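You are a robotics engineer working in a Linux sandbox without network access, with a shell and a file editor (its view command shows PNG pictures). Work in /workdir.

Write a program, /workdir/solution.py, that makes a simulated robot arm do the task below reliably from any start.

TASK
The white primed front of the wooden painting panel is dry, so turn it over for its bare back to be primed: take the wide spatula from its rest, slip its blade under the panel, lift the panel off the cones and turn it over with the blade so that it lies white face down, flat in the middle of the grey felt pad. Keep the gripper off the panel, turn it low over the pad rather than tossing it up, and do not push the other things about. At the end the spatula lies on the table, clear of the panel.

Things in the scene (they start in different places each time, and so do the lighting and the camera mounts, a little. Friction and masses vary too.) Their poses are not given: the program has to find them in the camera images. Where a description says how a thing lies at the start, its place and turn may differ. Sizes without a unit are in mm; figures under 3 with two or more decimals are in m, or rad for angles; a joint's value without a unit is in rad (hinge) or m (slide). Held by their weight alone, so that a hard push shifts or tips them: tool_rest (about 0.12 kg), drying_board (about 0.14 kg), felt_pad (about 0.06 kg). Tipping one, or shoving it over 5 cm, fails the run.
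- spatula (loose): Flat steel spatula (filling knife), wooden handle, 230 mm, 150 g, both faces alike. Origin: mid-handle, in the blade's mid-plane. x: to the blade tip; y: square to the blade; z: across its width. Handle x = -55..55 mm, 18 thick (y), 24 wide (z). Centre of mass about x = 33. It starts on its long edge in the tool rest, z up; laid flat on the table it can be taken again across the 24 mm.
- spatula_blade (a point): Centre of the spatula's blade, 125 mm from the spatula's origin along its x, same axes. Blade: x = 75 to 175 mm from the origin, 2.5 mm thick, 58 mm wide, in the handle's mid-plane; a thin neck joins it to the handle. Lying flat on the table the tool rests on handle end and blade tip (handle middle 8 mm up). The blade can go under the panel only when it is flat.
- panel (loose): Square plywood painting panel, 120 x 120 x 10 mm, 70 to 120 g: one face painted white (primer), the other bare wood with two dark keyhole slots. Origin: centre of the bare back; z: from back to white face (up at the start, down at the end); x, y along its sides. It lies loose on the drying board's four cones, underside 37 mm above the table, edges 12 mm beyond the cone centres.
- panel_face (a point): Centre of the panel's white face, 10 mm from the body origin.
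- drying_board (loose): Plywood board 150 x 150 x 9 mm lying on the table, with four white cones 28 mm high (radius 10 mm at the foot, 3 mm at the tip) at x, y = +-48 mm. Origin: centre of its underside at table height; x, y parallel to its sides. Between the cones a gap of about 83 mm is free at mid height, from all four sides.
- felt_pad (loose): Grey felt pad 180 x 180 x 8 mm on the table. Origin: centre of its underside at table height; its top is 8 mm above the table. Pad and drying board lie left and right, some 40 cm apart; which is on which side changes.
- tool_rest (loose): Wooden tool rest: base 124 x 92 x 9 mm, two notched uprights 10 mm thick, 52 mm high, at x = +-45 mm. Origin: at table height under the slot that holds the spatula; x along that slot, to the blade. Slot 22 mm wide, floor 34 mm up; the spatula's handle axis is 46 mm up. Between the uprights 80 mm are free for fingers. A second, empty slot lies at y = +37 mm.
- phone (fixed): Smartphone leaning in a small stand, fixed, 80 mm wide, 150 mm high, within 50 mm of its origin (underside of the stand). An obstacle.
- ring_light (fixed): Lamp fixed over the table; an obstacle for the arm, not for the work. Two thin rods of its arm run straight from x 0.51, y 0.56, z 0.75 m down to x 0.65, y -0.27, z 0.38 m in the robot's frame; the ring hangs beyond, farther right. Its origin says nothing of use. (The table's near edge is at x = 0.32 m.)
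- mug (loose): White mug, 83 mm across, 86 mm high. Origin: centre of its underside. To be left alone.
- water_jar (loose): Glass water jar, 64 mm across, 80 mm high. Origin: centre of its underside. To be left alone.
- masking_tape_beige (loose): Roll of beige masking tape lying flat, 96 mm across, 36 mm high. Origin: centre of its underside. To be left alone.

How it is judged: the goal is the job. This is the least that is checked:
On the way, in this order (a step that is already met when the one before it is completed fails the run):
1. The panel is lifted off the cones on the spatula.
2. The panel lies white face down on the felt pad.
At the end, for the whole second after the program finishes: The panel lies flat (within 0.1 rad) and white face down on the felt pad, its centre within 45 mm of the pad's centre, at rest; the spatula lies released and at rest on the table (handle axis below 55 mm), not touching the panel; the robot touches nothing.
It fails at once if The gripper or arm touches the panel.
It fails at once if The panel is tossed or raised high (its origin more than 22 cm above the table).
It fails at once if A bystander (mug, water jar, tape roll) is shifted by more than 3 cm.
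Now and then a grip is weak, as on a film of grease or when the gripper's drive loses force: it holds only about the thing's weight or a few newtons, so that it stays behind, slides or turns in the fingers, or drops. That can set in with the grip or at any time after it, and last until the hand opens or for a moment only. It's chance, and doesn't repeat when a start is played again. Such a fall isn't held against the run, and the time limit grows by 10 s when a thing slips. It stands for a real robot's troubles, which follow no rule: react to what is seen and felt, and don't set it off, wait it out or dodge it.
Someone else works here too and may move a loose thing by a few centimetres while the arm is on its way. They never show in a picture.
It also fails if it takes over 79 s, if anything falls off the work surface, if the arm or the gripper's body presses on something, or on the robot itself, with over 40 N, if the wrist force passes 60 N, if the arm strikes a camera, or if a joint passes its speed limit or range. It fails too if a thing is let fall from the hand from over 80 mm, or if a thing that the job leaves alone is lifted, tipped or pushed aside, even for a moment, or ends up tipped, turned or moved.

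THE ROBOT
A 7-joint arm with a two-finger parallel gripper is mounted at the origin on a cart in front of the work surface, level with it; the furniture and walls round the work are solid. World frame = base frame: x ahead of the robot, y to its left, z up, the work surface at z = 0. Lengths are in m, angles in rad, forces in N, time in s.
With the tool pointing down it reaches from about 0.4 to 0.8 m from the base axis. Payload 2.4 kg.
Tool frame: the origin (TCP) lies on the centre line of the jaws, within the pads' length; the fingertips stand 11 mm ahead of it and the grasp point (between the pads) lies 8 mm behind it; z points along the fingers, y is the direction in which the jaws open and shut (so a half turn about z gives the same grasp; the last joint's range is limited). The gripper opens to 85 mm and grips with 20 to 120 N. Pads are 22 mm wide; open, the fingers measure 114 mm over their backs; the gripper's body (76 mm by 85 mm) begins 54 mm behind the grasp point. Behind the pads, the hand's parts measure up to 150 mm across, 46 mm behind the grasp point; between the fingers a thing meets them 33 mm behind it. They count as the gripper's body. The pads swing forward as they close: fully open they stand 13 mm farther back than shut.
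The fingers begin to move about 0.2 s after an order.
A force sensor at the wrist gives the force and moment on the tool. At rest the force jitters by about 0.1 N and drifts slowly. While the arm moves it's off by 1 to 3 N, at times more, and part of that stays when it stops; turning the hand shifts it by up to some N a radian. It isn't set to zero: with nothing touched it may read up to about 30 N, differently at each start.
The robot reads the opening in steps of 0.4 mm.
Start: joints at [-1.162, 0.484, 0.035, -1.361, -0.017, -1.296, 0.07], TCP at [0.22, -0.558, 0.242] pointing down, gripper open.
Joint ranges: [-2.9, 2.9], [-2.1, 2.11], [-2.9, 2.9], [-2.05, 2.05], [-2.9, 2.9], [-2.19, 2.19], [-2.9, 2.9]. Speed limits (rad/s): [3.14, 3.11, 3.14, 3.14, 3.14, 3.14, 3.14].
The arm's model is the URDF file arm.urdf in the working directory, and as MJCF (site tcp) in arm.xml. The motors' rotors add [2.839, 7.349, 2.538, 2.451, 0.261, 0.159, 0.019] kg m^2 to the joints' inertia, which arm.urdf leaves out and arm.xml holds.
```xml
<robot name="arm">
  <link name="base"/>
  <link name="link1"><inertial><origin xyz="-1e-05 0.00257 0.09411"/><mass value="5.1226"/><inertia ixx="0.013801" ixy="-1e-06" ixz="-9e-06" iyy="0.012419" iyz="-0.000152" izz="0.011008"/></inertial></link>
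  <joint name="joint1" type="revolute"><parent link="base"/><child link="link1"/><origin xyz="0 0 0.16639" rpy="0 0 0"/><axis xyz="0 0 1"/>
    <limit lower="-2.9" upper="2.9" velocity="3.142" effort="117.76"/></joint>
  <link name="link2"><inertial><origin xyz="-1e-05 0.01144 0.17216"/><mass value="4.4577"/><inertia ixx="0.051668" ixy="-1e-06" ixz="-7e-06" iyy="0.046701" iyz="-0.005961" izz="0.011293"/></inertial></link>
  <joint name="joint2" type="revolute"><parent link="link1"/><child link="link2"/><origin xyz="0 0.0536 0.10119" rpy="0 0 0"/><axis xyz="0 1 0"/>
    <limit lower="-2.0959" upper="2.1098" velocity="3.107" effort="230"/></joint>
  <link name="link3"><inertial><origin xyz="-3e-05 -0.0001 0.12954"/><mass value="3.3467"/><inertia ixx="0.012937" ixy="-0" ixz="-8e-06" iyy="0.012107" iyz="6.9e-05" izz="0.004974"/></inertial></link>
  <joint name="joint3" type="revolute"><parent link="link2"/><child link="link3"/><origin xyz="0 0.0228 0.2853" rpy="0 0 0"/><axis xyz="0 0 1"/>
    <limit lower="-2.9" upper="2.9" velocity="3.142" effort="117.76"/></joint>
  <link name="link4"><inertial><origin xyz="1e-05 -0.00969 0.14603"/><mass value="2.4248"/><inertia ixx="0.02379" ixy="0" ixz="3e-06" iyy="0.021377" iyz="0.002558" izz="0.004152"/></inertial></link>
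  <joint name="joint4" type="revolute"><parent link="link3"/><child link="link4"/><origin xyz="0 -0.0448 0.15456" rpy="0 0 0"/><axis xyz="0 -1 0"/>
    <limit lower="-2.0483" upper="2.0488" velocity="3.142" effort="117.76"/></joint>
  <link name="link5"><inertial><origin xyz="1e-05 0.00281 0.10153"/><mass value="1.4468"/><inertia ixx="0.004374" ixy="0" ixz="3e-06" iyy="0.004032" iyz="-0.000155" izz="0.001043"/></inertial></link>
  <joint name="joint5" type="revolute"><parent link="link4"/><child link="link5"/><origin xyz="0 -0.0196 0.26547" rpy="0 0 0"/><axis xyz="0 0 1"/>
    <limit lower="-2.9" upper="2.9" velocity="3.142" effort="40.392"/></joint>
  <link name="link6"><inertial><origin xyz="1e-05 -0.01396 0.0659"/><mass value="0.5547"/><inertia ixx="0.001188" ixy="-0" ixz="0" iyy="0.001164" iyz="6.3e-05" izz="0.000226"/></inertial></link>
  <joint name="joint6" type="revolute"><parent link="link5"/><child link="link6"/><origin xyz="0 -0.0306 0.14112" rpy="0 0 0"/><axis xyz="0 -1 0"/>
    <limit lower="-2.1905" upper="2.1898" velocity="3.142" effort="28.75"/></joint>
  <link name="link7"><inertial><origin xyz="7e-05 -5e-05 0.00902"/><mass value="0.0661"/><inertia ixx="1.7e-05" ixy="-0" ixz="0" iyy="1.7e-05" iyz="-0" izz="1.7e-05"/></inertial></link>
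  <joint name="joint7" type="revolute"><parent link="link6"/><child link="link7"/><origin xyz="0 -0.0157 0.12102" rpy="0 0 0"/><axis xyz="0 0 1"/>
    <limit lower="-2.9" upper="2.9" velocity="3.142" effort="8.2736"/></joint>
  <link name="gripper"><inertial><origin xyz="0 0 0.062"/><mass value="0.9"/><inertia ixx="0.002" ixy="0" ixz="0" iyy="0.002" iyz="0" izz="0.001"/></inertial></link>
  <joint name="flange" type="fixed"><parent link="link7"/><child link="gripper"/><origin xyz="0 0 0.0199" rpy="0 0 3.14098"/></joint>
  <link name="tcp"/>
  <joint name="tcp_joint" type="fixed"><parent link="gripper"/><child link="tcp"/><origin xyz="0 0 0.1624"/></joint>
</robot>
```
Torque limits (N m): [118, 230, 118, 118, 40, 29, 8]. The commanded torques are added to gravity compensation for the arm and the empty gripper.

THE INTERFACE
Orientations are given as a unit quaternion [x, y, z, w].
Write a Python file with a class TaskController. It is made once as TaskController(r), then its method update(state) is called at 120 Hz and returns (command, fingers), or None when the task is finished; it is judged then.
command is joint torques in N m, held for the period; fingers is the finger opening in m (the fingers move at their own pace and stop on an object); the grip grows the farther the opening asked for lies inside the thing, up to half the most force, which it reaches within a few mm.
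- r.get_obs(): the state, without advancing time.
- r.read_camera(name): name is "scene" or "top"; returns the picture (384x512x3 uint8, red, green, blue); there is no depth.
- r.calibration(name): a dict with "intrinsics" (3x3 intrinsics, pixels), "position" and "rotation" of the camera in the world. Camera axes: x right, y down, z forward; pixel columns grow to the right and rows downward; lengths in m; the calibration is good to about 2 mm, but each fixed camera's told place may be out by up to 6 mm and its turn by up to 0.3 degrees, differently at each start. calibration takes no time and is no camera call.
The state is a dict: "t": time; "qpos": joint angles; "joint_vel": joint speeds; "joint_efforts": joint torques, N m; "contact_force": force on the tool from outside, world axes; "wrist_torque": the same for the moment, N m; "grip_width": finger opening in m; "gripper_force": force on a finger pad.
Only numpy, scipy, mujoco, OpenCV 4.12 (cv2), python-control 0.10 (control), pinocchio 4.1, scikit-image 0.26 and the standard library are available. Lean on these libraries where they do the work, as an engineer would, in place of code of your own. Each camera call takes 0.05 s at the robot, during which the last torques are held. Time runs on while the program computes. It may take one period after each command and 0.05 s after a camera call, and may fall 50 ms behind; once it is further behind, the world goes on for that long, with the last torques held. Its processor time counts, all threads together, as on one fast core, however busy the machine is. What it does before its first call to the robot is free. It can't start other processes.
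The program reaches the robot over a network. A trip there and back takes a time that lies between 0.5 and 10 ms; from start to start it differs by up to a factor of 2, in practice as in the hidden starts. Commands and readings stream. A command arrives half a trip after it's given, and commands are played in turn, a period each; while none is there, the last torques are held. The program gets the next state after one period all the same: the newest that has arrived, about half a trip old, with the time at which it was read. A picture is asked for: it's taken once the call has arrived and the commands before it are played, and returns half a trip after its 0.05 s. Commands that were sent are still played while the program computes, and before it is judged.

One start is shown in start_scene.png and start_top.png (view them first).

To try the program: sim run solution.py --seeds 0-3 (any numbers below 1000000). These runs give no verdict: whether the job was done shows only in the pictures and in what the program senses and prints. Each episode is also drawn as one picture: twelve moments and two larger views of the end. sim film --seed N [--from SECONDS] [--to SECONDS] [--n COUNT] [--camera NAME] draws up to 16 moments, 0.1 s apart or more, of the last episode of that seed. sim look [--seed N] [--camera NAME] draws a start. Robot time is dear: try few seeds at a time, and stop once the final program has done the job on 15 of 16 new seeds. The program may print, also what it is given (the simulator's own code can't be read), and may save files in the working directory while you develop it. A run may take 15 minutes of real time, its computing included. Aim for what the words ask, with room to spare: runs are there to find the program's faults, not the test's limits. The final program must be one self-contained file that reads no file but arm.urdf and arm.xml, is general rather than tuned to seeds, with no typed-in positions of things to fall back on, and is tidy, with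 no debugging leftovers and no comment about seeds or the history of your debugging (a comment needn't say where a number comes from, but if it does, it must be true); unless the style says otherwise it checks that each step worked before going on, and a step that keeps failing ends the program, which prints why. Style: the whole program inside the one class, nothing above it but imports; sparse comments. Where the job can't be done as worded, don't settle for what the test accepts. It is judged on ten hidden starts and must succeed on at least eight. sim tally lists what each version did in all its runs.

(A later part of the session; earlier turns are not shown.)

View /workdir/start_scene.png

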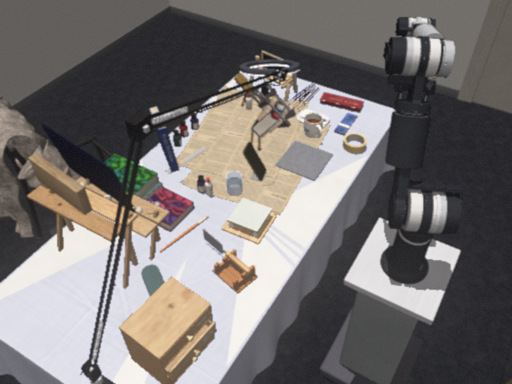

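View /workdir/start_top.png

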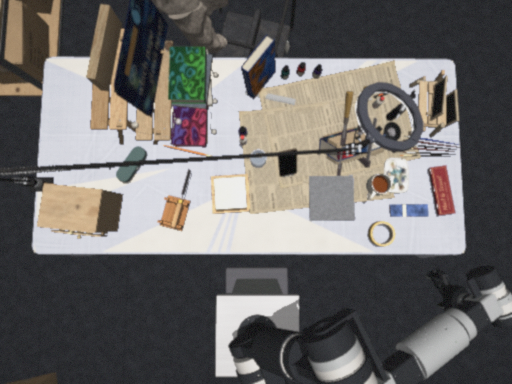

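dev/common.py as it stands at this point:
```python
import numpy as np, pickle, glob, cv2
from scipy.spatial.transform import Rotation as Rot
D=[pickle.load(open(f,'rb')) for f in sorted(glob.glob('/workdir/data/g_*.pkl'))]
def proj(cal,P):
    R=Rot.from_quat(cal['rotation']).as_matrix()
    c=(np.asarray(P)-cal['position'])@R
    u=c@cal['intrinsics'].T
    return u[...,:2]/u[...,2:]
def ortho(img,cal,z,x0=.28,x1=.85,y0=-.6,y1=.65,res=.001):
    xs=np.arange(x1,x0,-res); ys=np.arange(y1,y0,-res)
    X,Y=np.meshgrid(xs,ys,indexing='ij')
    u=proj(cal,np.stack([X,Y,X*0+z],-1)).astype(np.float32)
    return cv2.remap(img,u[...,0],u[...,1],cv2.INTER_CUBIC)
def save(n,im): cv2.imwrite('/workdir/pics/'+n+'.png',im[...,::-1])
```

```bash
cd /workdir; cat > solution.py <<'E'
import itertools

import cv2
import mujoco
import numpy as np
from scipy.interpolate import CubicSpline, PchipInterpolator
from scipy.spatial.transform import Rotation


class TaskController:
    """Lays the spatula flat, retakes it, scoops the panel up and tips it over on the pad.

    Poses are 4x4 matrices. The spatula's frame has x to the tip and z square to the blade.
    """

    class Setback(Exception):
        """A step went wrong in a way that another try may mend."""

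    class GiveUp(Exception):
        """The job cannot be finished."""

    GRIP_X = 0.028
    FLAT_Z, FLAT_PITCH = 0.0072, 0.0337
    HOVER_Z, SLIP_Z, CARRY_Z = 0.11, 0.024, 0.055
    PAD_TOP, CONE_TOP, REST_Z = 0.008, 0.037, 0.046
    OPEN = 0.06
    ELBOWS = (-1.3, -0.9, -0.45, 0.0, 0.45, 0.9, 1.3)

    # Spheres round the robot: frame (7 is the tool), centre, radius.
    ARM = np.array([
        (1, 0, .023, .15, .07), (1, 0, .023, .27, .07), (3, 0, .01, 0, .075), (3, 0, .11, 0, .075),
        (3, 0, -.02, .10, .06), (3, 0, -.02, .18, .06), (3, 0, -.02, .26, .06), (4, 0, 0, .07, .055),
        (5, 0, 0, 0, .052), (5, 0, .04, 0, .052), (5, 0, .075, 0, .052), (5, 0, -.016, .06, .05),
        (5, 0, -.016, .12, .048), (7, 0, 0, -.13, .045), (7, 0, 0, -.09, .048),
        (7, 0, .043, -.055, .028), (7, 0, -.043, -.055, .028),
        (7, 0, .024, -.022, .018), (7, 0, -.024, -.022, .018),
        (7, 0, .022, 0, .012), (7, 0, -.022, 0, .012)])
    SPATULA = np.array([(x, 0, 0, .012) for x in (-.045, -.015, .02, .055)]
                       + [(x, y, 0, .007) for x in (.08, .11, .14, .17) for y in (-.023, 0, .023)])
    PANEL = np.array([(.125 + x, y, .008, .008) for x in (-.055, 0, .055) for y in (-.055, 0, .055)])

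    def __init__(self, r):
        cv2.setNumThreads(1)
        self.r = r
        self.model = mujoco.MjModel.from_xml_path("arm.xml")
        self.model.opt.gravity[:] = 0
        self.model.opt.disableflags |= mujoco.mjtDisableBit.mjDSBL_CONSTRAINT
        self.data = mujoco.MjData(self.model)
        self.limit = np.abs(self.model.jnt_range).min(1)
        self.skew = np.cross(np.eye(3), self.model.jnt_axis[:, None])
        self.flange = self.pose(self.model.body_pos[-1] + self.model.site_pos[0],
                                Rotation.from_quat(self.model.body_quat[-1], scalar_first=True).as_rotvec()[2])
        self.shapes = self.make_shapes()
        self.fixed = self.make_keep_outs()
        self.bends = np.random.default_rng(0).normal(size=(48, 7)) * np.linspace(0, 1, 48)[:, None]
        self.bends *= [0.2, 0.3, 0.4, 0.3, 0.3, 0.3, 0.3]
        self.things = {}
        self.views = []
        self.camera_shift = {"top": np.zeros(3), "scene": np.zeros(3)}
        self.grip = None
        self.held_width = None
        self.loaded = False
        self.fingers = self.OPEN
        self.integral = np.zeros(7)
        self.state = r.get_obs()
        self.q = np.array(self.state["qpos"])
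        self.job = self.run()

    def update(self, state):
        self.dt = min(state["t"] - self.state["t"], 0.02)
        self.state = state
        torque = next(self.job, None)
        return None if torque is None else (torque, self.fingers)

    # ---- The job

    def run(self):
        try:
            yield from self.survey()
            yield from self.take_from_rest()
            yield from self.lay_down(on_edge=True)
            yield from self.take_flat()
            yield from self.scoop()
            yield from self.turn_over()
            yield from self.lay_down(on_edge=False)
            yield from self.check_result()
        except (self.GiveUp, self.Setback) as why:
            print("Stopped:", why)
        yield from self.wait(0.3)

    def survey(self):
        yield from self.look()
        for name, z, turn in (("pad", 0, 0.79), ("stack", 0, 0.79), ("rest", self.REST_Z, 3.14), ("phone", 0, 0.5),
                              ("mug", 0, 0.05), ("jar", 0, 0.05), ("tape", 0, 0.05)):
            found, score = self.search(name, z, turn, self.views[:1])
            if score > 0.45:
                self.things[name] = found
            elif name in ("pad", "stack", "rest"):
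                raise self.GiveUp(f"cannot find the {name}")
            yield from self.wait(0.02)
        self.align_cameras()

    def take_from_rest(self):
        seen = None
        for _ in range(4):
            rest = self.things["rest"]
            if seen is not None and self.apart(seen, rest) < 0.008:
                break
            seen = rest
            grips = self.grips(0.015, 0.002)
            plan = self.choose(rest @ self.pose([[0, 0, 0.075], [0, 0, 0]]) @ grips[:, None], skip=("rest",))
            yield from self.travel(plan["q"][0])
            yield from self.look()
            self.track("rest")
        upright, _ = self.refine("upright", self.things["rest"], self.views, (0.0015, 0.0007))
        grip = grips[plan["index"]]
        yield from self.line(self.raised(upright @ grip, 0.03), 0.6)
        yield from self.line(upright @ grip, 0.6)
        yield from self.close(self.pose(roll=-np.pi / 2) @ grip, 0.018)
        yield from self.line(self.raised(self.hand(), 0.07), 0.9)

    def lay_down(self, on_edge):
        """Put the spatula on a free patch; held on edge, it is leant over so that it falls flat."""
        self.track("pad", needed=False)
        spots = self.free_spots()
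        if on_edge:
            upright = self.pose(roll=np.pi / 2)
            leans = [self.pose([0, 0, 0.027], roll=a) @ upright for a in (-0.7, 0.7)]
            paths = [[self.raised(spot @ lean, up) for up in (0.07, 0)] for spot in spots for lean in leans]
        else:
            paths = [[self.raised(spot, up) @ self.pose(pitch=self.FLAT_PITCH) for up in (0.06, self.FLAT_Z + 0.001)]
                     for spot in spots]
        paths = np.array(paths)
        plan = self.choose(paths @ self.grip, skip_below=0.03)
        yield from self.travel(plan["q"][0])
        down = paths[plan["index"], -1]
        yield from self.line(down @ self.grip, 1.0)
        self.things["spatula"] = self.lying(down)
        yield from self.release(0.036 if on_edge else 0.05)
        if on_edge:
            yield from self.line(self.hand() @ self.pose([0, 0, -0.04]), 0.9)
            self.fingers = self.OPEN
        yield from self.line(self.raised(self.hand(), 0.07), 0.7)

    def take_flat(self):
        grips = self.grips(self.GRIP_X, 0.0135 - self.FLAT_Z)
        worth = np.array([self.rate_grip(g) for g in grips])
        seen = None
        for _ in range(4):
            yield from self.look()
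            spatula = self.track("spatula", turn=0.4)
            if seen is not None and self.apart(seen, spatula) < 0.008:
                break
            seen = spatula
            level = spatula @ self.pose(pitch=-self.FLAT_PITCH)
            plan = self.choose(level @ self.pose([[0, 0, 0.07], [0, 0, 0]]) @ grips[:, None], bonus=worth,
                               skip=("spatula",), skip_below=0.03)
            yield from self.travel(plan["q"][0])
        goal = spatula @ self.pose(pitch=-self.FLAT_PITCH) @ grips[plan["index"]]
        yield from self.line(self.raised(goal, 0.025), 0.6)
        yield from self.line(goal, 0.6)
        yield from self.close(np.linalg.inv(spatula) @ goal, 0.024)
        del self.things["spatula"]
        yield from self.line(self.raised(self.hand(), 0.07), 0.8)

    def scoop(self):
        self.track("stack")
        seen = None
        for _ in range(4):
            stack = self.things["stack"]
            if seen is not None and self.apart(seen, stack) < 0.008:
                break
            seen = stack
            plan, paths = self.plan_scoop(self.grip)
            yield from self.travel(plan["q"][0])
            yield from self.look()
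            self.track("stack")
        self.measure_grip()
        path = self.scoop_paths()[plan["index"]] @ self.grip
        yield from self.line(path[1], 0.7)
        yield from self.line(path[3], 1.8)
        yield from self.wait(0.2)
        yield from self.line(self.raised(path[3], 0.018), 0.9)
        yield from self.wait(0.2)
        self.loaded = True
        yield from self.line(path[4], 0.5)
        self.things["board"] = self.things.pop("stack")

    def turn_over(self):
        yield from self.look()
        self.measure_load()
        seen = None
        for _ in range(4):
            pad = self.track("pad")
            if seen is not None and self.apart(seen, pad) < 0.008:
                break
            seen = pad
            plan, paths = self.plan_tip(self.grip, self.q)
            yield from self.travel(plan["q"][0], level=True)
            yield from self.look()
            self.measure_load()
        heading, steep = plan["choice"]
        path = self.tip_path(heading, steep, np.linspace(0, 6, 37)) @ self.grip
        yield from self.line(path[0], 0.4)
        yield from self.follow(self.trace(path[:25]), 3.6)
        self.loaded = False
        yield from self.follow(self.trace(path[24:]), 1.6)
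        yield from self.wait(0.5)
        self.things["turned"] = self.raised(self.things["pad"], self.PAD_TOP) @ self.pose(yaw=heading - self.yaw(pad))
        yield from self.line(self.raised(path[0], 0.03), 1.5)
        yield from self.look()

    def check_result(self):
        yield from self.look()
        pad = self.track("pad")
        panel = self.track("turned", turn=0.5)
        print(f"The panel lies bare side up, {1000 * np.hypot(*(panel - pad)[:2, 3]):.0f} mm from the pad's centre.")

    # ---- Gripper

    def grips(self, x, z):
        return self.pose([x, 0, z], [0, np.pi], np.pi)

    def close(self, grip, width):
        self.fingers = 0.0
        yield from self.wait(1.0)
        self.grip = grip
        if abs(self.state["grip_width"] - width) > 0.004:
            raise self.Setback("the fingers did not close on the handle")
        self.held_width = self.state["grip_width"]

    def release(self, opening):
        self.grip = self.held_width = None
        self.fingers = opening
        yield from self.wait(0.7)

    def measure_grip(self):
        expected = self.hand() @ np.linalg.inv(self.grip)
        found, score = self.refine("spatula", expected, self.views, (0.004, 0.002, 0.001))
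        self.seen_in_hand = np.linalg.inv(expected) @ found, score

    def measure_load(self):
        blade = self.hand() @ np.linalg.inv(self.grip)
        found, score = self.refine("panel", blade @ self.pose([0.125, 0, 0.00125]), self.views, (0.005, 0.002, 0.001))
        self.load = np.linalg.inv(blade) @ found

    # ---- Planning

    def make_keep_outs(self):
        """Rounded boxes (pose, half sizes, radius): the lamp, the robot's foot, the crowded rim of the bench."""
        a, b = np.array([0.51, 0.56, 0.75]), np.array([0.65, -0.27, 0.38])
        rod, length = b - a, np.linalg.norm(b - a)
        rods = self.pose((a + b) / 2, np.arctan2(rod[1], rod[0]), np.arcsin(-rod[2] / length))
        rim = [([0.80, -0.45, 0], [0.16, 0.24, 0.34]), ([0.92, 0, 0], [0.2, 1, 0.1]),
               ([0.50, 0.80, 0], [0.14, 0.27, 0.195]), ([0.95, 0.6, 0], [0.23, 0.26, 0.45])]
        return [(rods, [length / 2 + 0.07, 0, 0.012], 0.018)] + [(self.pose(c), h, 0) for c, h in rim]

    def obstacles(self, skip=()):
        boxes = {"pad": ([0, 0, 0], [.09, .09, .008], 0), "stack": ([0, 0, 0], [.07, .07, .047], 0),
                 "board": ([0, 0, 0], [.065, .065, .037], 0), "turned": ([0, 0, 0], [.07, .07, .01], 0),
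                 "rest": ([0, .018, -.046], [.062, .05, .055], 0), "spatula": ([.06, 0, 0], [.115, .03, .01], 0),
                 "phone": ([0.005, 0, 0], [.04, .04, .14], 0), "mug": ([0, 0, 0], [.02, .02, .055], .035),
                 "jar": ([0, 0, 0], [0, 0, .055], .035), "tape": ([0, 0, 0], [.03, .03, .022], .018)}
        return self.fixed + [(T @ self.pose(boxes[n][0]), *boxes[n][1:])
                             for n, T in self.things.items() if n not in skip]

    def gaps(self, centres, radii, obstacles):
        gap = np.full(centres.shape[:-1], np.inf, np.float32)
        points = centres.reshape(-1, 3).T.astype(np.float32)
        for T, half, rounding in obstacles:
            inverse = np.linalg.inv(T).astype(np.float32)
            d = np.abs(inverse[:3, :3] @ points + inverse[:3, 3:]) - np.float32(half)[:, None]
            d = np.sqrt((np.maximum(d, 0) ** 2).sum(0)) + np.minimum(d.max(0), 0) - rounding
            gap = np.minimum(gap, d.reshape(gap.shape))
        return gap - radii

    def spheres(self, q, grip=None, loaded=False):
        balls = self.ARM
        if grip is not None:
            held = np.vstack([self.SPATULA, self.PANEL]) if loaded else self.SPATULA
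            balls = np.vstack([balls, np.c_[np.full(len(held), 7), (held[:, :3] - grip[:3, 3]) @ grip[:3, :3], held[:, 3]]])
        T = self.frames(q)[:, balls[:, 0].astype(int)]
        return np.einsum("nsij,sj->nsi", T[..., :3, :3], balls[:, 1:4]) + T[..., :3, 3], balls[:, 4]

    def margin(self, Q, obstacles, grip, loaded=False, skip_below=-1.0):
        """Room left in each posture: to obstacles in m, to joint limits and singularities scaled alike."""
        q = Q.reshape(-1, 7)
        centres, radii = self.spheres(q, grip, loaded)
        gap = self.gaps(centres, radii, obstacles)
        small = radii < 0.02
        gap[:, small] += 0.015
        gap = np.minimum(gap, centres[..., 2] - radii + 0.05 * small + 0.005 * (radii < 0.03))
        joints = np.minimum((self.limit - np.abs(q)).min(1) - 0.02, np.minimum(-q[:, 5] - 0.15, -q[:, 3] - 0.3))
        return np.minimum(gap.min(1), 0.35 * joints).reshape(Q.shape[:-1])

    def choose(self, paths, bonus=0.0, skip=(), grip=None, loaded=False, start=None, skip_below=-1.0):
        """Pick the hand path and elbow angle that leave most room and need least motion."""
        start = self.q if start is None else start
        index = np.repeat(np.arange(len(paths)), len(self.ELBOWS))
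        goals = paths[index]
        Q, reached = self.solve(goals, self.guess(goals[:, 0], np.tile(self.ELBOWS, len(paths))))
        Q[..., 6] -= 2 * np.pi * np.round((Q[..., 6].max(1) + Q[..., 6].min(1))[:, None] / (4 * np.pi))
        room = np.full(len(Q), -1.0)
        room[reached] = self.margin(Q[reached], self.obstacles(skip), self.grip if grip is None else grip, loaded).min(1)
        motion = np.abs(Q[:, 0] - start) @ [1, 1, 1, 1, 0.7, 0.7, 0.5] + np.abs(np.diff(Q, axis=1)).max(2).sum(1)
        worth = np.minimum(room, 0.04) + np.minimum(room - 0.015, 0) * 3 + np.broadcast_to(bonus, len(paths))[index]
        best = np.argmax(worth - 0.002 * motion - 0.003 * np.abs(Q[:, 0, 2]))
        return {"index": index[best], "q": Q[best], "room": room[best], "worth": worth[best] - 0.002 * motion[best]}

    def free_spots(self):
        """Table poses in which the spatula, and the fingers round it, keep off everything else."""
        grid = np.array(list(itertools.product(np.arange(0.38, 0.66, 0.02), np.arange(-0.3, 0.4, 0.02),
                                               np.arange(-np.pi, np.pi, np.pi / 12))))
        spots = self.pose(grid * [1, 1, 0], grid[:, 2])
        outline = np.array([(-.055, 0, 0, .012), (0, 0, 0, .02), (.028, 0, 0, .04), (.1, 0, 0, .03), (.15, 0, 0, .037)])
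        centres = outline[:, :3] @ spots[:, :3, :3].transpose(0, 2, 1) + spots[:, None, :3, 3]
        gap = np.minimum(self.gaps(centres, outline[:, 3], self.obstacles(("spatula",))),
                         np.minimum(centres[..., 0] - 0.33, 0.68 - centres[..., 0]) - outline[:, 3]).min(1)
        reach = np.hypot(*centres[:, 2, :2].T)
        worth = np.minimum(gap, 0.05) - 0.3 * np.maximum(0.46 - reach, 0) - 0.1 * np.maximum(centres[:, 2, 0] - 0.54, 0)
        worth = (worth + 1e-3 * gap).reshape(-1, 24)
        best = worth.argmax(0) * 24 + np.arange(24)
        return spots[best[worth.max(0) > worth.max() - 0.015]]

    def scoop_paths(self):
        """Blade paths through each gap between the cones: wait, lower, enter, under the panel, lift."""
        steps = self.pose([[-0.21, 0, 0.07], [-0.21, 0, self.SLIP_Z], [-0.14, 0, self.SLIP_Z],
                           [-0.074, 0, self.SLIP_Z], [-0.074, 0, self.CARRY_Z]])
        return np.array([self.things["stack"] @ self.pose(yaw=side * np.pi / 2) @ self.pose([-0.048, 0, 0], skew) @ steps
                         for side in range(4) for skew in (0, -0.13, 0.13)])

    def plan_scoop(self, grip):
        paths = self.scoop_paths()
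        return self.choose(paths @ grip, np.tile([0, -0.025, -0.025], 4), ("stack", "spatula"), grip), paths

    def tip_path(self, heading, steep, phase):
        """Blade poses that stand the panel on its far edge (phase 0 to 4), then push it over (4 to 6)."""
        pitch = np.array([0, 0.12, 0.27, 0.6, steep, steep, steep])
        back = np.array([0.03, 0.03, 0.03, 0.03, 0.06, 0.075, 0.09])
        lean = np.array([*pitch[:5], (steep + 1.85) / 2, 1.85])
        keys = np.c_[-back * np.cos(lean), back * np.sin(lean), pitch]
        keys[:2, 1] = self.CARRY_Z - self.PAD_TOP, 0.011
        u, z, pitch = PchipInterpolator(np.arange(7), keys)(phase).T
        pad = self.pose(self.things["pad"][:3, 3] + [0, 0, self.PAD_TOP], heading)
        return pad @ self.pose(np.c_[u - 0.069, 0 * u, z], 0, pitch) @ self.pose([-0.175, 0, -0.00125])

    def plan_tip(self, grip, start):
        choices = list(itertools.product(np.arange(24) * np.pi / 12 + self.yaw(self.things["pad"]), (1.15, 0.92)))
        paths = np.array([self.tip_path(*c, [0, 1, 3, 4, 6]) for c in choices])
        bonus = [0.05 * (steep - 1.15) - 0.008 * abs(np.sin(2 * (heading - choices[0][0]))) for heading, steep in choices]
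        plan = self.choose(paths @ grip, bonus, ("pad", "spatula"), grip, start=start)
        return {**plan, "choice": choices[plan["index"]]}, paths

    def rate_grip(self, grip):
        scoop, _ = self.plan_scoop(grip)
        return scoop["worth"] + self.plan_tip(grip, scoop["q"][-1])[0]["worth"]

    def route(self, goal, level):
        """Bend the straight joint move to the goal just enough to clear everything."""
        s = np.linspace(0, 1, 17)[:, None]
        obstacles = self.obstacles()
        enough = min(0.035, self.margin(np.array([self.q, goal]), obstacles, self.grip, self.loaded).min() - 0.003)
        best = -np.inf, None
        for bends in np.split(self.bends, [1, 16]):
            Q = self.q + s * (goal - self.q) + 4 * s * (1 - s) * bends[:, None]
            fits = True
            if level:
                blade = self.frames(Q.reshape(-1, 7))[:, 7] @ np.linalg.inv(self.grip)
                blade = self.pose(blade[:, :3, 3] * [1, 1, 0] + [0, 0, self.CARRY_Z], self.yaw(blade))
                q, fits = self.solve((blade @ self.grip)[:, None], Q.reshape(-1, 7), 6)
                Q, fits = q.reshape(Q.shape), fits.reshape(len(Q), -1).all(1)
            room = np.where(fits, self.margin(Q, obstacles, self.grip, self.loaded).min(1), -1)
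            if not level:
                low = self.frames(Q.reshape(-1, 7))[:, 7, 2, 3].reshape(len(Q), -1)
                room = np.minimum(room, (low - low[0, [0, -1]].min()).min(1) + 0.045)
            worth = np.minimum(room, enough) - 0.004 * np.linalg.norm(bends, axis=1)
            if worth.max() > best[0]:
                best = worth.max(), Q[worth.argmax()]
            if room.max() >= enough:
                break
        self.route_room = best[0]
        return best[1]

    # ---- Kinematics

    @staticmethod
    def pose(position=(0, 0, 0), yaw=0.0, pitch=0.0, roll=0.0):
        position = np.asarray(position, float)
        angles = np.stack(np.broadcast_arrays(yaw, pitch, roll, position[..., 0])[:3], -1).astype(float)
        T = np.tile(np.eye(4), angles.shape[:-1] + (1, 1))
        T[..., :3, :3] = Rotation.from_euler("ZYX", angles).as_matrix()
        T[..., :3, 3] = position
        return T

    @staticmethod
    def yaw(T):
        return np.arctan2(T[..., 1, 0], T[..., 0, 0])

    @staticmethod
    def apart(A, B):
        return np.linalg.norm((A - B)[:3, 3]) + 0.05 * np.linalg.norm((A - B)[:3, 0])

    def raised(self, T, height):
        return self.pose([0, 0, height]) @ T

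    def lying(self, T):
        return self.pose([*T[:2, 3], self.FLAT_Z], self.yaw(T), self.FLAT_PITCH)

    def frames(self, q):
        T = np.zeros((len(q), 8, 4, 4))
        q = q[..., None, None]
        T[:, :7, :3, :3] = np.eye(3) + np.sin(q) * self.skew + (1 - np.cos(q)) * (self.skew @ self.skew)
        T[:, :7, :3, 3], T[:, :7, 3, 3], T[:, 7] = self.model.body_pos[1:8], 1, self.flange
        for i in range(1, 8):
            T[:, i] = T[:, i - 1] @ T[:, i]
        return T

    def hand(self):
        return self.frames(self.q[None])[0, 7]

    def guess(self, goals, elbow):
        wrist = goals[:, :3, 3] - 0.3 * goals[:, :3, 2]
        q = np.array([0, 0.6, 0, -1.7, 0, -0.9, 0]) + np.outer(elbow, [-0.6, 0, 1, 0, -1, 0, 0])
        q[:, 0] += np.arctan2(wrist[:, 1], wrist[:, 0])
        q[:, 1] += 0.4 * np.abs(elbow)
        R = self.frames(q)[:, 7, :3, :3].transpose(0, 2, 1) @ goals[:, :3, :3]
        q[:, 6] = np.arctan2(R[:, 1, 0] - R[:, 0, 1], R[:, 0, 0] + R[:, 1, 1])
        return q

    def solve(self, goals, q, first=12):
        """Damped least squares for many hand paths at once; joint 3 stays put and so fixes the elbow."""
        q, free, Q, reached = q.copy(), [0, 1, 3, 4, 5, 6], [], True
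        for k in range(goals.shape[1]):
            for _ in range(6 if k else first):
                T = self.frames(q)
                axes = np.einsum("njab,jb->nja", T[:, :7, :3, :3], self.model.jnt_axis)
                J = np.concatenate([np.cross(axes, T[:, 7:, :3, 3] - T[:, :7, :3, 3]), 0.3 * axes], 2)[:, free]
                R = goals[:, k, :3, :3] @ T[:, 7, :3, :3].transpose(0, 2, 1)
                turn = 0.5 * (R - R.transpose(0, 2, 1))[:, [2, 0, 1], [1, 2, 0]]
                error = np.c_[goals[:, k, :3, 3] - T[:, 7, :3, 3], 0.3 * turn]
                if np.abs(error).max() < 1e-5:
                    break
                step = np.linalg.solve(J @ J.transpose(0, 2, 1) + 5e-5 * np.eye(6), J @ error[..., None])[..., 0]
                q[:, free] += step / np.maximum(1, 2 * np.abs(step).max(1, keepdims=True))
            reached &= (np.abs(error).max(1) < 5e-4) & (np.trace(R, axis1=1, axis2=2) > 2)
            Q.append(q.copy())
        return np.stack(Q, 1), reached

    def trace(self, path):
        Q, reached = self.solve(path[None], self.q[None])
        if not reached[0] or (np.abs(Q) > self.limit - 0.01).any():
            raise self.Setback("a straight move is out of reach")
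        return Q[0]

    # ---- Motion

    def servo(self, speed=0.0, accel=0.0):
        error = self.q - self.state["qpos"]
        self.data.qpos[:], self.data.qvel[:] = self.state["qpos"], speed
        self.data.qacc[:] = accel + 400 * error + 36 * (speed - self.state["joint_vel"])
        mujoco.mj_inverse(self.model, self.data)
        feedback = self.data.qfrc_inverse
        gain = np.array([5000, 9000, 4000, 4000, 500, 400, 40])
        most = np.array([6, 8, 6, 6, 3, 3, 1])
        self.integral = np.clip(self.integral + gain * error * self.dt, -most, most)
        ceiling = np.array([100, 150, 100, 90, 35, 25, 7])
        return np.clip(feedback + self.integral, -ceiling, ceiling)

    def wait(self, seconds):
        end = self.state["t"] + seconds
        while True:
            yield self.servo()
            if self.state["t"] >= end:
                return

    def follow(self, Q, seconds):
        """Run along the joint path with a minimum-jerk time law, slowed to keep the joints easy."""
        path = CubicSpline(np.linspace(0, 1, len(Q)), np.vstack([self.q, Q[1:]]))
        t = np.linspace(0, 1, 41)
        curve = CubicSpline(t, path(t ** 3 * (10 - 15 * t + 6 * t * t)), bc_type="clamped")
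        seconds = max(seconds, np.abs(curve(t, 1) / [1.3, 1.3, 1.5, 1.5, 1.8, 1.8, 2.2]).max(),
                      np.sqrt(np.abs(curve(t, 2) / [3, 3, 4, 4, 6, 6, 8]).max()))
        yield from self.wait(0.03)
        start, force, s = self.state["t"], self.state["contact_force"], 0
        while s < 1:
            s = min((self.state["t"] - start) / seconds, 1)
            self.q = curve(s)
            yield self.servo(curve(s, 1) / seconds, curve(min(s + 0.012 / seconds, 1), 2) / seconds ** 2)
            if np.linalg.norm(self.state["contact_force"] - force) > 25:
                self.q = np.array(self.state["qpos"])
                raise self.Setback("the hand ran into something")
        yield from self.wait(0.08)

    def line(self, goal, seconds):
        start, s = self.hand(), np.linspace(0, 1, 9)[:, None]
        turn = Rotation.from_matrix(goal[:3, :3] @ start[:3, :3].T).as_rotvec()
        path = start + s[..., None] * (goal - start)
        path[:, :3, :3] = Rotation.from_rotvec(s * turn).as_matrix() @ start[:3, :3]
        yield from self.follow(self.trace(path), seconds)

    def travel(self, goal, level=False):
        Q = self.route(goal, level)
        length = np.linalg.norm(np.diff(self.frames(Q)[:, 7, :3, 3], axis=0), axis=1).sum()
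        seconds = 0.4 + length / 0.55
        if level:
            seconds = 0.6 + max(length / 0.18, np.ptp(np.unwrap(self.yaw(self.frames(Q)[:, 7]))) / 1.1)
        yield from self.follow(Q, seconds)

    # ---- Vision

    def make_shapes(self):
        """Each thing as convex parts: corners, the colour step into the part at its outline, colour probes."""
        white, grey = ((0, 0, 0), (.12, .14, .45)), ((0, 0, -.55), (.1, .13, .5))
        wood, orange = ((.15, .4, -.2), (.16, .17, .9)), ((.46, .5, -.6), (.16, .25, .9))

        def part(corners, step=None, colour=None, rings=(0.25, 0.65)):
            corners = np.array(corners) / 1000
            top = corners[corners[:, 2] == corners[:, 2].max()] if len(corners) > 4 else corners
            middle = top.mean(0)
            probes = np.vstack([middle + k * (p - middle) for k in rings for p in (top, (top + np.roll(top, 1, 0)) / 2)])
            return {"corners": corners, "step": step, "colour": colour, "probes": probes}

        def box(x0, x1, y0, y1, z0, z1):
            return [(x, y, z) for z in (z0, z1) for x, y in ((x0, y0), (x1, y0), (x1, y1), (x0, y1))]

        def drum(radius, z0, z1):
            return [(radius * np.cos(a), radius * np.sin(a), z) for z in (z0, z1) for a in np.arange(12) * np.pi / 6]

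        upright = [part(box(-55, 55, -8, 8, -11, 11), None, wood), part(box(75, 175, -1, 1, -29, 29))]
        board = part(box(-75, 75, -75, 75, 0, 9), None, wood, (0.88,))
        return {
            "pad": [part(box(-90, 90, -90, 90, 0, 8), (-1, 0, 0), grey, (0.5, 0.85))],
            "stack": [board, part(box(-60, 60, -60, 60, 46, 47), (0, 0, 1), white)],
            "board": [board],
            "panel": [part(box(-60, 60, -60, 60, 9, 10), (0, 0, 1), white)],
            "turned": [part(box(-60, 60, -60, 60, 0, 10), (1.5, 0, -1.5), wood)],
            "rest": [part(box(-62, 62, -27.5, 64.5, -46, -37), (1, 0, -1), orange)] + upright,
            "upright": upright,
            "spatula": [part(box(-55, 55, -11, 11, -7, 7), None, wood), part(box(75, 175, -29, 29, -1, 1))],
            "phone": [part([(-37, -36, 16), (37, -36, 137), (37, 36, 137), (-37, 36, 16)], (0, -1, 0),
                           ((0, 0, -2.2), (.3, .3, .8)))],
            "mug": [part(drum(41, 0, 86)), part(drum(34, 74, 75), (1, -1, 0), ((.6, .6, -1), (.25, .35, .7)))],
            "jar": [part(drum(32, 0, 80), (-1, 0, 1), ((-.07, -.06, -.35), (.07, .08, .3)))],
            "tape": [part(drum(48, 0, 36), None, wood, (0.9,)), part(drum(37, 35, 36), (-1, 0, 1))]}

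    def look(self):
        yield from self.wait(0.1)
        self.views = []
        for name in ("top", "scene"):
            self.views.append(self.make_view(name, self.r.read_camera(name)))
            yield from self.wait(0.03)

    def make_view(self, name, image):
        calibration = self.r.calibration(name)
        log = np.log(image.astype(np.float32) + 12)
        red, green, blue = cv2.split(log)
        view = {"name": name, "position": np.array(calibration["position"]),
                "matrix": calibration["intrinsics"] @ Rotation.from_quat(calibration["rotation"]).as_matrix().T,
                "colour": cv2.merge([red - green, green - blue, green - np.percentile(green[::4, ::4], 97)]),
                "slopes": [[cv2.Sobel(cv2.GaussianBlur(log, (0, 0), blur), -1, dx, 1 - dx, ksize=1, scale=1.25 * blur + 0.75)
                            for dx in (1, 0)] for blur in (1.3, 0.6)],
                "open": np.ones(image.shape[:2], np.float32)}
        centres, radii = self.spheres(self.q[None])
        radii = radii * calibration["intrinsics"][0, 0] / np.linalg.norm(centres[0] - view["position"], axis=1)
        for x, y, radius in zip(*np.squeeze(self.pixels(view, np.eye(4)[None], centres[0])), radii):
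            cv2.circle(view["open"], (round(x), round(y)), round(radius + 1), 0, -1)
        return view

    def pixels(self, view, poses, points):
        M = poses[:, :3].copy()
        M[:, :, 3] -= view["position"] + self.camera_shift[view["name"]]
        u = np.float32(view["matrix"] @ M).reshape(-1, 4) @ np.float32(np.c_[points, np.ones(len(points))].T)
        return u[0::3] / u[2::3], u[1::3] / u[2::3]

    def outline(self, view, T, corners, spacing):
        hull = corners[cv2.convexHull(np.vstack(self.pixels(view, T[None], corners)).T.copy(), returnPoints=False)[:, 0]]
        edges = np.roll(hull, -1, 0) - hull
        lengths = np.linalg.norm(edges, axis=1)
        counts = (lengths / spacing + 0.3).astype(int)
        along = np.concatenate([(np.arange(n) + 0.5) / n for n in counts])
        edge = np.repeat(np.arange(len(hull)), counts)
        return hull[edge] + along[:, None] * edges[edge], (edges / lengths[:, None])[edge]

    def edge_score(self, name, poses, views, fine=True):
        """Mean contrast across the thing's outline, per pose; what the arm hides counts as middling."""
        scores = []
        for view, part in itertools.product(views, self.shapes[name]):
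            points, tangents = self.outline(view, poses[len(poses) // 2], part["corners"], 0.007 if fine else 0.016)
            x, y = self.pixels(view, poses, points)
            x1, y1 = self.pixels(view, poses, points + 0.004 * tangents)
            length = np.hypot(x1 - x, y1 - y) + 1e-6
            gx, gy = (cv2.remap(g, x, y, cv2.INTER_LINEAR) for g in view["slopes"][fine])
            slope = gx * ((y - y1) / length)[..., None] + gy * ((x1 - x) / length)[..., None]
            step = np.sqrt(slope ** 2 @ np.float32([.5] * 3)) if part["step"] is None else slope @ np.float32(part["step"])
            scores.append(0.3 + (step / (np.abs(step) + 0.2) - 0.3) * cv2.remap(view["open"], x, y, cv2.INTER_LINEAR))
        return np.hstack(scores).mean(1)

    def colour_score(self, name, poses, views):
        scores = []
        for view, part in itertools.product(views, self.shapes[name]):
            if part["colour"]:
                x, y = self.pixels(view, poses, part["probes"])
                mean, spread = np.float32(part["colour"])
                off = ((cv2.remap(view["colour"], x, y, cv2.INTER_LINEAR) - mean) / spread) ** 2 @ np.float32([.5] * 3)
                scores.append(0.5 + ((np.exp(-off) - 0.5) * cv2.remap(view["open"], x, y, cv2.INTER_LINEAR)).mean(1))
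        return np.mean(scores, 0)

    def best_match(self, name, T, shifts, turns, views):
        best = -np.inf, None
        for turn in turns:
            poses = np.tile(self.pose(T[:3, 3], turn) @ self.pose(-T[:3, 3]) @ T, (len(shifts), 1, 1))
            poses[:, :2, 3] += shifts
            colour = self.colour_score(name, poses, views)
            keep = np.argsort(-colour)[:250]
            score = self.edge_score(name, poses[keep], views, False) + 0.5 * colour[keep]
            if score.max() > best[0]:
                best = score.max(), poses[keep[score.argmax()]]
        found, edges = self.refine(name, best[1], views)
        return found, (2 * edges + self.colour_score(name, found[None], views)[0]) / 3

    def refine(self, name, T, views, steps=(0.003, 0.0015, 0.0007)):
        grid = np.array(list(itertools.product(range(-2, 3), repeat=3)))
        for step in steps:
            poses = self.pose(T[:3, 3] + grid * [step, step, 0], grid[:, 2] * step * 8) @ self.pose(-T[:3, 3]) @ T
            score = self.edge_score(name, poses, views)
            T = poses[score.argmax()]
        return T, score.max()

    def search(self, name, z, turn, views):
        table = np.array(list(itertools.product(np.arange(0.34, 0.78, 0.008), np.arange(-0.58, 0.58, 0.008))))
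        colour = self.colour_score(name, self.pose(np.c_[table, np.full(len(table), z)]), views)
        return self.best_match(name, self.pose([0, 0, z]), table[np.argsort(-colour)[:1000]], np.arange(-turn, turn, 0.1), views)

    def track(self, name, turn=0.2, needed=True):
        shifts = np.array(list(itertools.product(np.arange(-8, 9) * 0.007, repeat=2)))
        found, score = self.best_match(name, self.things[name], shifts, np.arange(-turn, turn + 0.01, 0.1), self.views)
        self.last_score = score
        if score > 0.35:
            self.things[name] = found
        elif needed:
            raise self.Setback(f"lost sight of the {name}")
        return self.things[name]

    def align_cameras(self):
        """Split the cameras' disagreement on where things lie between the two."""
        shifts = np.array([(x, y, 0) for x in np.arange(-0.024, 0.0241, 0.0015) for y in np.arange(-0.024, 0.0241, 0.0015)])
        score = sum(self.edge_score(n, self.pose(shifts) @ self.things[n], self.views[1:]) for n in ("pad", "stack", "rest"))
        shift = shifts[score.argmax()]
        self.camera_shift = {"top": 0.4 * shift, "scene": -0.6 * shift}
        self.things = {name: self.pose(0.4 * shift) @ T for name, T in self.things.items()}
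E
cat > dev/offline.py <<'E'
import sys,os,time;sys.path.insert(0,'/workdir');sys.path.insert(0,'/workdir/dev');os.chdir('/workdir')
from common import *
from solution import TaskController as TC
np.set_printoptions(precision=3,suppress=True,linewidth=200)
class R:
    def __init__(s,d): s.d=d
    def get_obs(s): return s.d['obs']
    def read_camera(s,n): return s.d[n][0]
    def calibration(s,n): return s.d[n+'_cal']
def xy(c,T): return np.r_[T[:2,3],c.yaw(T)]
class T(TC):
    def wait(s,x): return iter(())
    def search(s,name,*a):
        r=super().search(name,*a);s.txt+=' %s%s%.2f'%(name,xy(s,r[0]),r[1]);return r
if __name__=='__main__':
  for i,d in enumerate(D):
    c=T(R(d));c.txt='';t=time.time();list(c.survey());print(i,'%.2f'%(time.time()-t),c.txt)
E
OMP_NUM_THREADS=1 python dev/offline.py
```

```text
0 0.87  pad[ 0.521 -0.255  0.104]0.71 stack[0.53  0.118 0.152]0.65 rest[0.469 0.355 0.09 ]0.73 phone[ 0.651 -0.106  0.218]0.86 mug[ 0.573 -0.461 -0.133]0.65 jar[ 0.726 -0.015 -0.063]0.62 tape[ 0.382 -0.428 -0.085]0.70
1 0.71  pad[ 0.499  0.15  -0.078]0.78 stack[ 0.496 -0.315 -0.167]0.61 rest[ 0.399  0.388 -0.316]0.67 phone[ 0.659 -0.114  0.23 ]0.87 mug[ 0.577 -0.462 -0.026]0.62 jar[ 0.734 -0.05   0.028]0.63 tape[ 0.408 -0.457 -0.026]0.66
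2 0.58  pad[0.456 0.26  0.246]0.78 stack[ 0.503 -0.155  0.056]0.62 rest[ 0.43   0.446 -0.088]0.70 phone[ 0.661 -0.112  0.213]0.87 mug[ 0.582 -0.47  -0.133]0.61 jar[ 0.726 -0.012 -0.056]0.68 tape[ 0.422 -0.427 -0.116]0.68
3 0.71  pad[0.477 0.179 0.358]0.72 stack[ 0.488 -0.211  0.156]0.63 rest[ 0.4    0.378 -0.005]0.68 phone[ 0.656 -0.117  0.224]0.88 mug[ 0.579 -0.466  0.004]0.65 jar[ 0.729 -0.05  -0.063]0.62 tape[ 0.406 -0.411 -0.039]0.66
4 0.68  pad[0.453 0.138 0.128]0.63 stack[ 0.425 -0.28  -0.114]0.60 rest[ 0.424  0.305 -0.152]0.72 phone[ 0.654 -0.113  0.222]0.85 mug[ 0.572 -0.459 -0.086]0.67 jar[ 0.731 -0.048 -0.087]0.60 tape[ 0.43  -0.442 -0.056]0.61
5 0.78  pad[ 0.466 -0.166  0.046]0.57 stack[0.501 0.236 0.074]0.57 rest[ 0.395  0.444 -0.192]0.69 phone[ 0.649 -0.111  0.212]0.87 mug[ 0.568 -0.46  -0.116]0.69 jar[0.676 0.024 0.011]0.49 tape[ 0.435 -0.416 -0.111]0.58
6 0.58  pad[0.518 0.08  0.14 ]0.55 stack[ 0.451 -0.288  0.164]0.61 rest[ 0.517  0.358 -0.316]0.60 phone[ 0.656 -0.115  0.218]0.66 mug[ 0.576 -0.467 -0.085]0.48 jar[ 0.696 -0.013  0.033]0.53 tape[ 0.403 -0.448 -0.008]0.55
7 0.65  pad[ 0.482 -0.265 -0.042]0.68 stack[ 0.582  0.144 -0.172]0.64 rest[ 0.47   0.391 -0.076]0.72 phone[ 0.658 -0.113  0.228]0.87 mug[ 0.581 -0.462 -0.008]0.69 jar[ 0.691 -0.007  0.028]0.62 tape[ 0.425 -0.437  0.033]0.67
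8 0.61  pad[0.513 0.206 0.022]0.61 stack[ 0.5   -0.224 -0.032]0.63 rest[0.443 0.411 0.236]0.72 phone[ 0.654 -0.115  0.23 ]0.87 mug[ 0.575 -0.471 -0.116]0.69 jar[ 0.678 -0.007  0.033]0.43 tape[ 0.438 -0.429 -0.104]0.62
9 0.67  pad[0.555 0.171 0.086]0.68 stack[ 0.507 -0.224 -0.214]0.61 rest[0.482 0.373 0.173]0.70 phone[ 0.662 -0.111  0.224]0.86 mug[ 0.583 -0.458 -0.063]0.68 jar[ 0.719 -0.014  0.033]0.61 tape[ 0.423 -0.408  0.028]0.64
10 0.75  pad[ 0.446 -0.299  0.074]0.71 stack[ 0.519  0.123 -0.166]0.59 rest[ 0.438  0.401 -0.246]0.64 phone[ 0.656 -0.111  0.213]0.71 mug[ 0.576 -0.456 -0.063]0.63 jar[ 0.677  0.015 -0.133]0.47 tape[ 0.379 -0.517 -0.032]0.67
11 0.64  pad[ 0.457 -0.256  0.062]0.73 stack[ 0.539  0.177 -0.008]0.65 rest[ 0.512  0.362 -0.504]0.68 phone[ 0.649 -0.114  0.228]0.87 mug[ 0.569 -0.471 -0.133]0.57 jar[ 0.707 -0.04  -0.063]0.66 tape[ 0.371 -0.403 -0.032]0.68
12 0.69  pad[ 0.461 -0.205  0.24 ]0.72 stack[0.429 0.247 0.28 ]0.61 rest[ 0.448  0.406 -0.068]0.68 phone[ 0.655 -0.109  0.237]0.85 mug[ 0.575 -0.457 -0.032]0.69 jar[ 0.735 -0.014 -0.086]0.68 tape[ 0.412 -0.439  0.033]0.65
13 0.59  pad[ 0.438 -0.256  0.04 ]0.69 stack[0.483 0.198 0.192]0.59 rest[ 0.488  0.414 -0.294]0.62 phone[ 0.66  -0.112  0.218]0.67 mug[ 0.581 -0.469 -0.133]0.49 jar[ 0.734 -0.023 -0.104]0.66 tape[ 0.434 -0.422 -0.015]0.64
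14 0.57  pad[ 0.47  -0.17   0.216]0.69 stack[0.419 0.238 0.034]0.62 rest[0.416 0.398 0.354]0.70 phone[ 0.654 -0.106  0.217]0.85 mug[ 0.582 -0.463 -0.008]0.64 jar[0.662 0.014 0.011]0.61 tape[ 0.446 -0.378 -0.121]0.65
15 0.62  pad[ 0.527 -0.255  0.264]0.54 stack[0.518 0.166 0.24 ]0.61 rest[ 0.422  0.35  -0.14 ]0.61 phone[ 0.655 -0.11   0.212]0.66 mug[ 0.577 -0.458  0.011]0.54 jar[ 0.473 -0.553 -0.133]0.27 tape[ 0.406 -0.418 -0.116]0.54
16 0.61  pad[ 0.484 -0.215  0.316]0.61 stack[0.472 0.208 0.21 ]0.59 rest[ 0.416  0.402 -0.158]0.72 phone[ 0.652 -0.117  0.242]0.86 mug[ 0.574 -0.467  0.022]0.70 jar[0.665 0.012 0.028]0.51 tape[ 0.398 -0.398 -0.133]0.62
17 0.59  pad[ 0.465 -0.151 -0.06 ]0.66 stack[0.494 0.214 0.146]0.68 rest[ 0.414  0.38  -0.004]0.62 phone[ 0.65 -0.11  0.23]0.67 mug[ 0.568 -0.459 -0.133]0.52 jar[ 0.706 -0.008 -0.08 ]0.54 tape[ 0.398 -0.434 -0.015]0.69
18 0.54  pad[ 0.544 -0.26  -0.166]0.67 stack[0.559 0.112 0.104]0.64 rest[ 0.458  0.441 -0.122]0.70 phone[ 0.656 -0.108  0.275]0.85 mug[ 0.58  -0.461  0.033]0.65 jar[ 0.711 -0.011  0.004]0.58 tape[ 0.415 -0.404  0.033]0.69
19 0.48  pad[ 0.492 -0.206  0.028]0.69 stack[ 0.539  0.226 -0.072]0.54 rest[ 0.463  0.391 -0.358]0.62 phone[ 0.659 -0.106  0.224]0.81 mug[ 0.581 -0.452  0.022]0.69 jar[0.664 0.028 0.033]0.51 tape[ 0.436 -0.415  0.033]0.69
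20 0.49  pad[0.49  0.244 0.204]0.77 stack[ 0.456 -0.195 -0.02 ]0.61 rest[ 0.465  0.416 -0.08 ]0.58 phone[ 0.654 -0.119  0.224]0.86 mug[ 0.582 -0.48  -0.003]0.34 jar[ 0.736 -0.038 -0.068]0.64 tape[ 0.414 -0.429 -0.087]0.55
21 0.48  pad[0.477 0.222 0.174]0.69 stack[ 0.475 -0.221  0.158]0.62 rest[0.419 0.433 0.002]0.60 phone[ 0.661 -0.108  0.218]0.68 mug[ 0.582 -0.458  0.004]0.68 jar[0.692 0.016 0.028]0.57 tape[ 0.395 -0.447  0.033]0.66
22 0.50  pad[ 0.502 -0.237  0.058]0.66 stack[ 0.55   0.187 -0.254]0.56 rest[0.467 0.374 0.078]0.70 phone[ 0.654 -0.115  0.229]0.86 mug[ 0.574 -0.464 -0.044]0.69 jar[ 0.683 -0.01   0.033]0.58 tape[ 0.422 -0.384  0.021]0.61
23 0.51  pad[ 0.449 -0.245  0.086]0.71 stack[0.473 0.179 0.034]0.63 rest[ 0.452  0.421 -0.286]0.70 phone[ 0.656 -0.117  0.235]0.86 mug[ 0.574 -0.469 -0.092]0.56 jar[ 0.738 -0.021  0.028]0.59 tape[ 0.398 -0.435 -0.015]0.69
```

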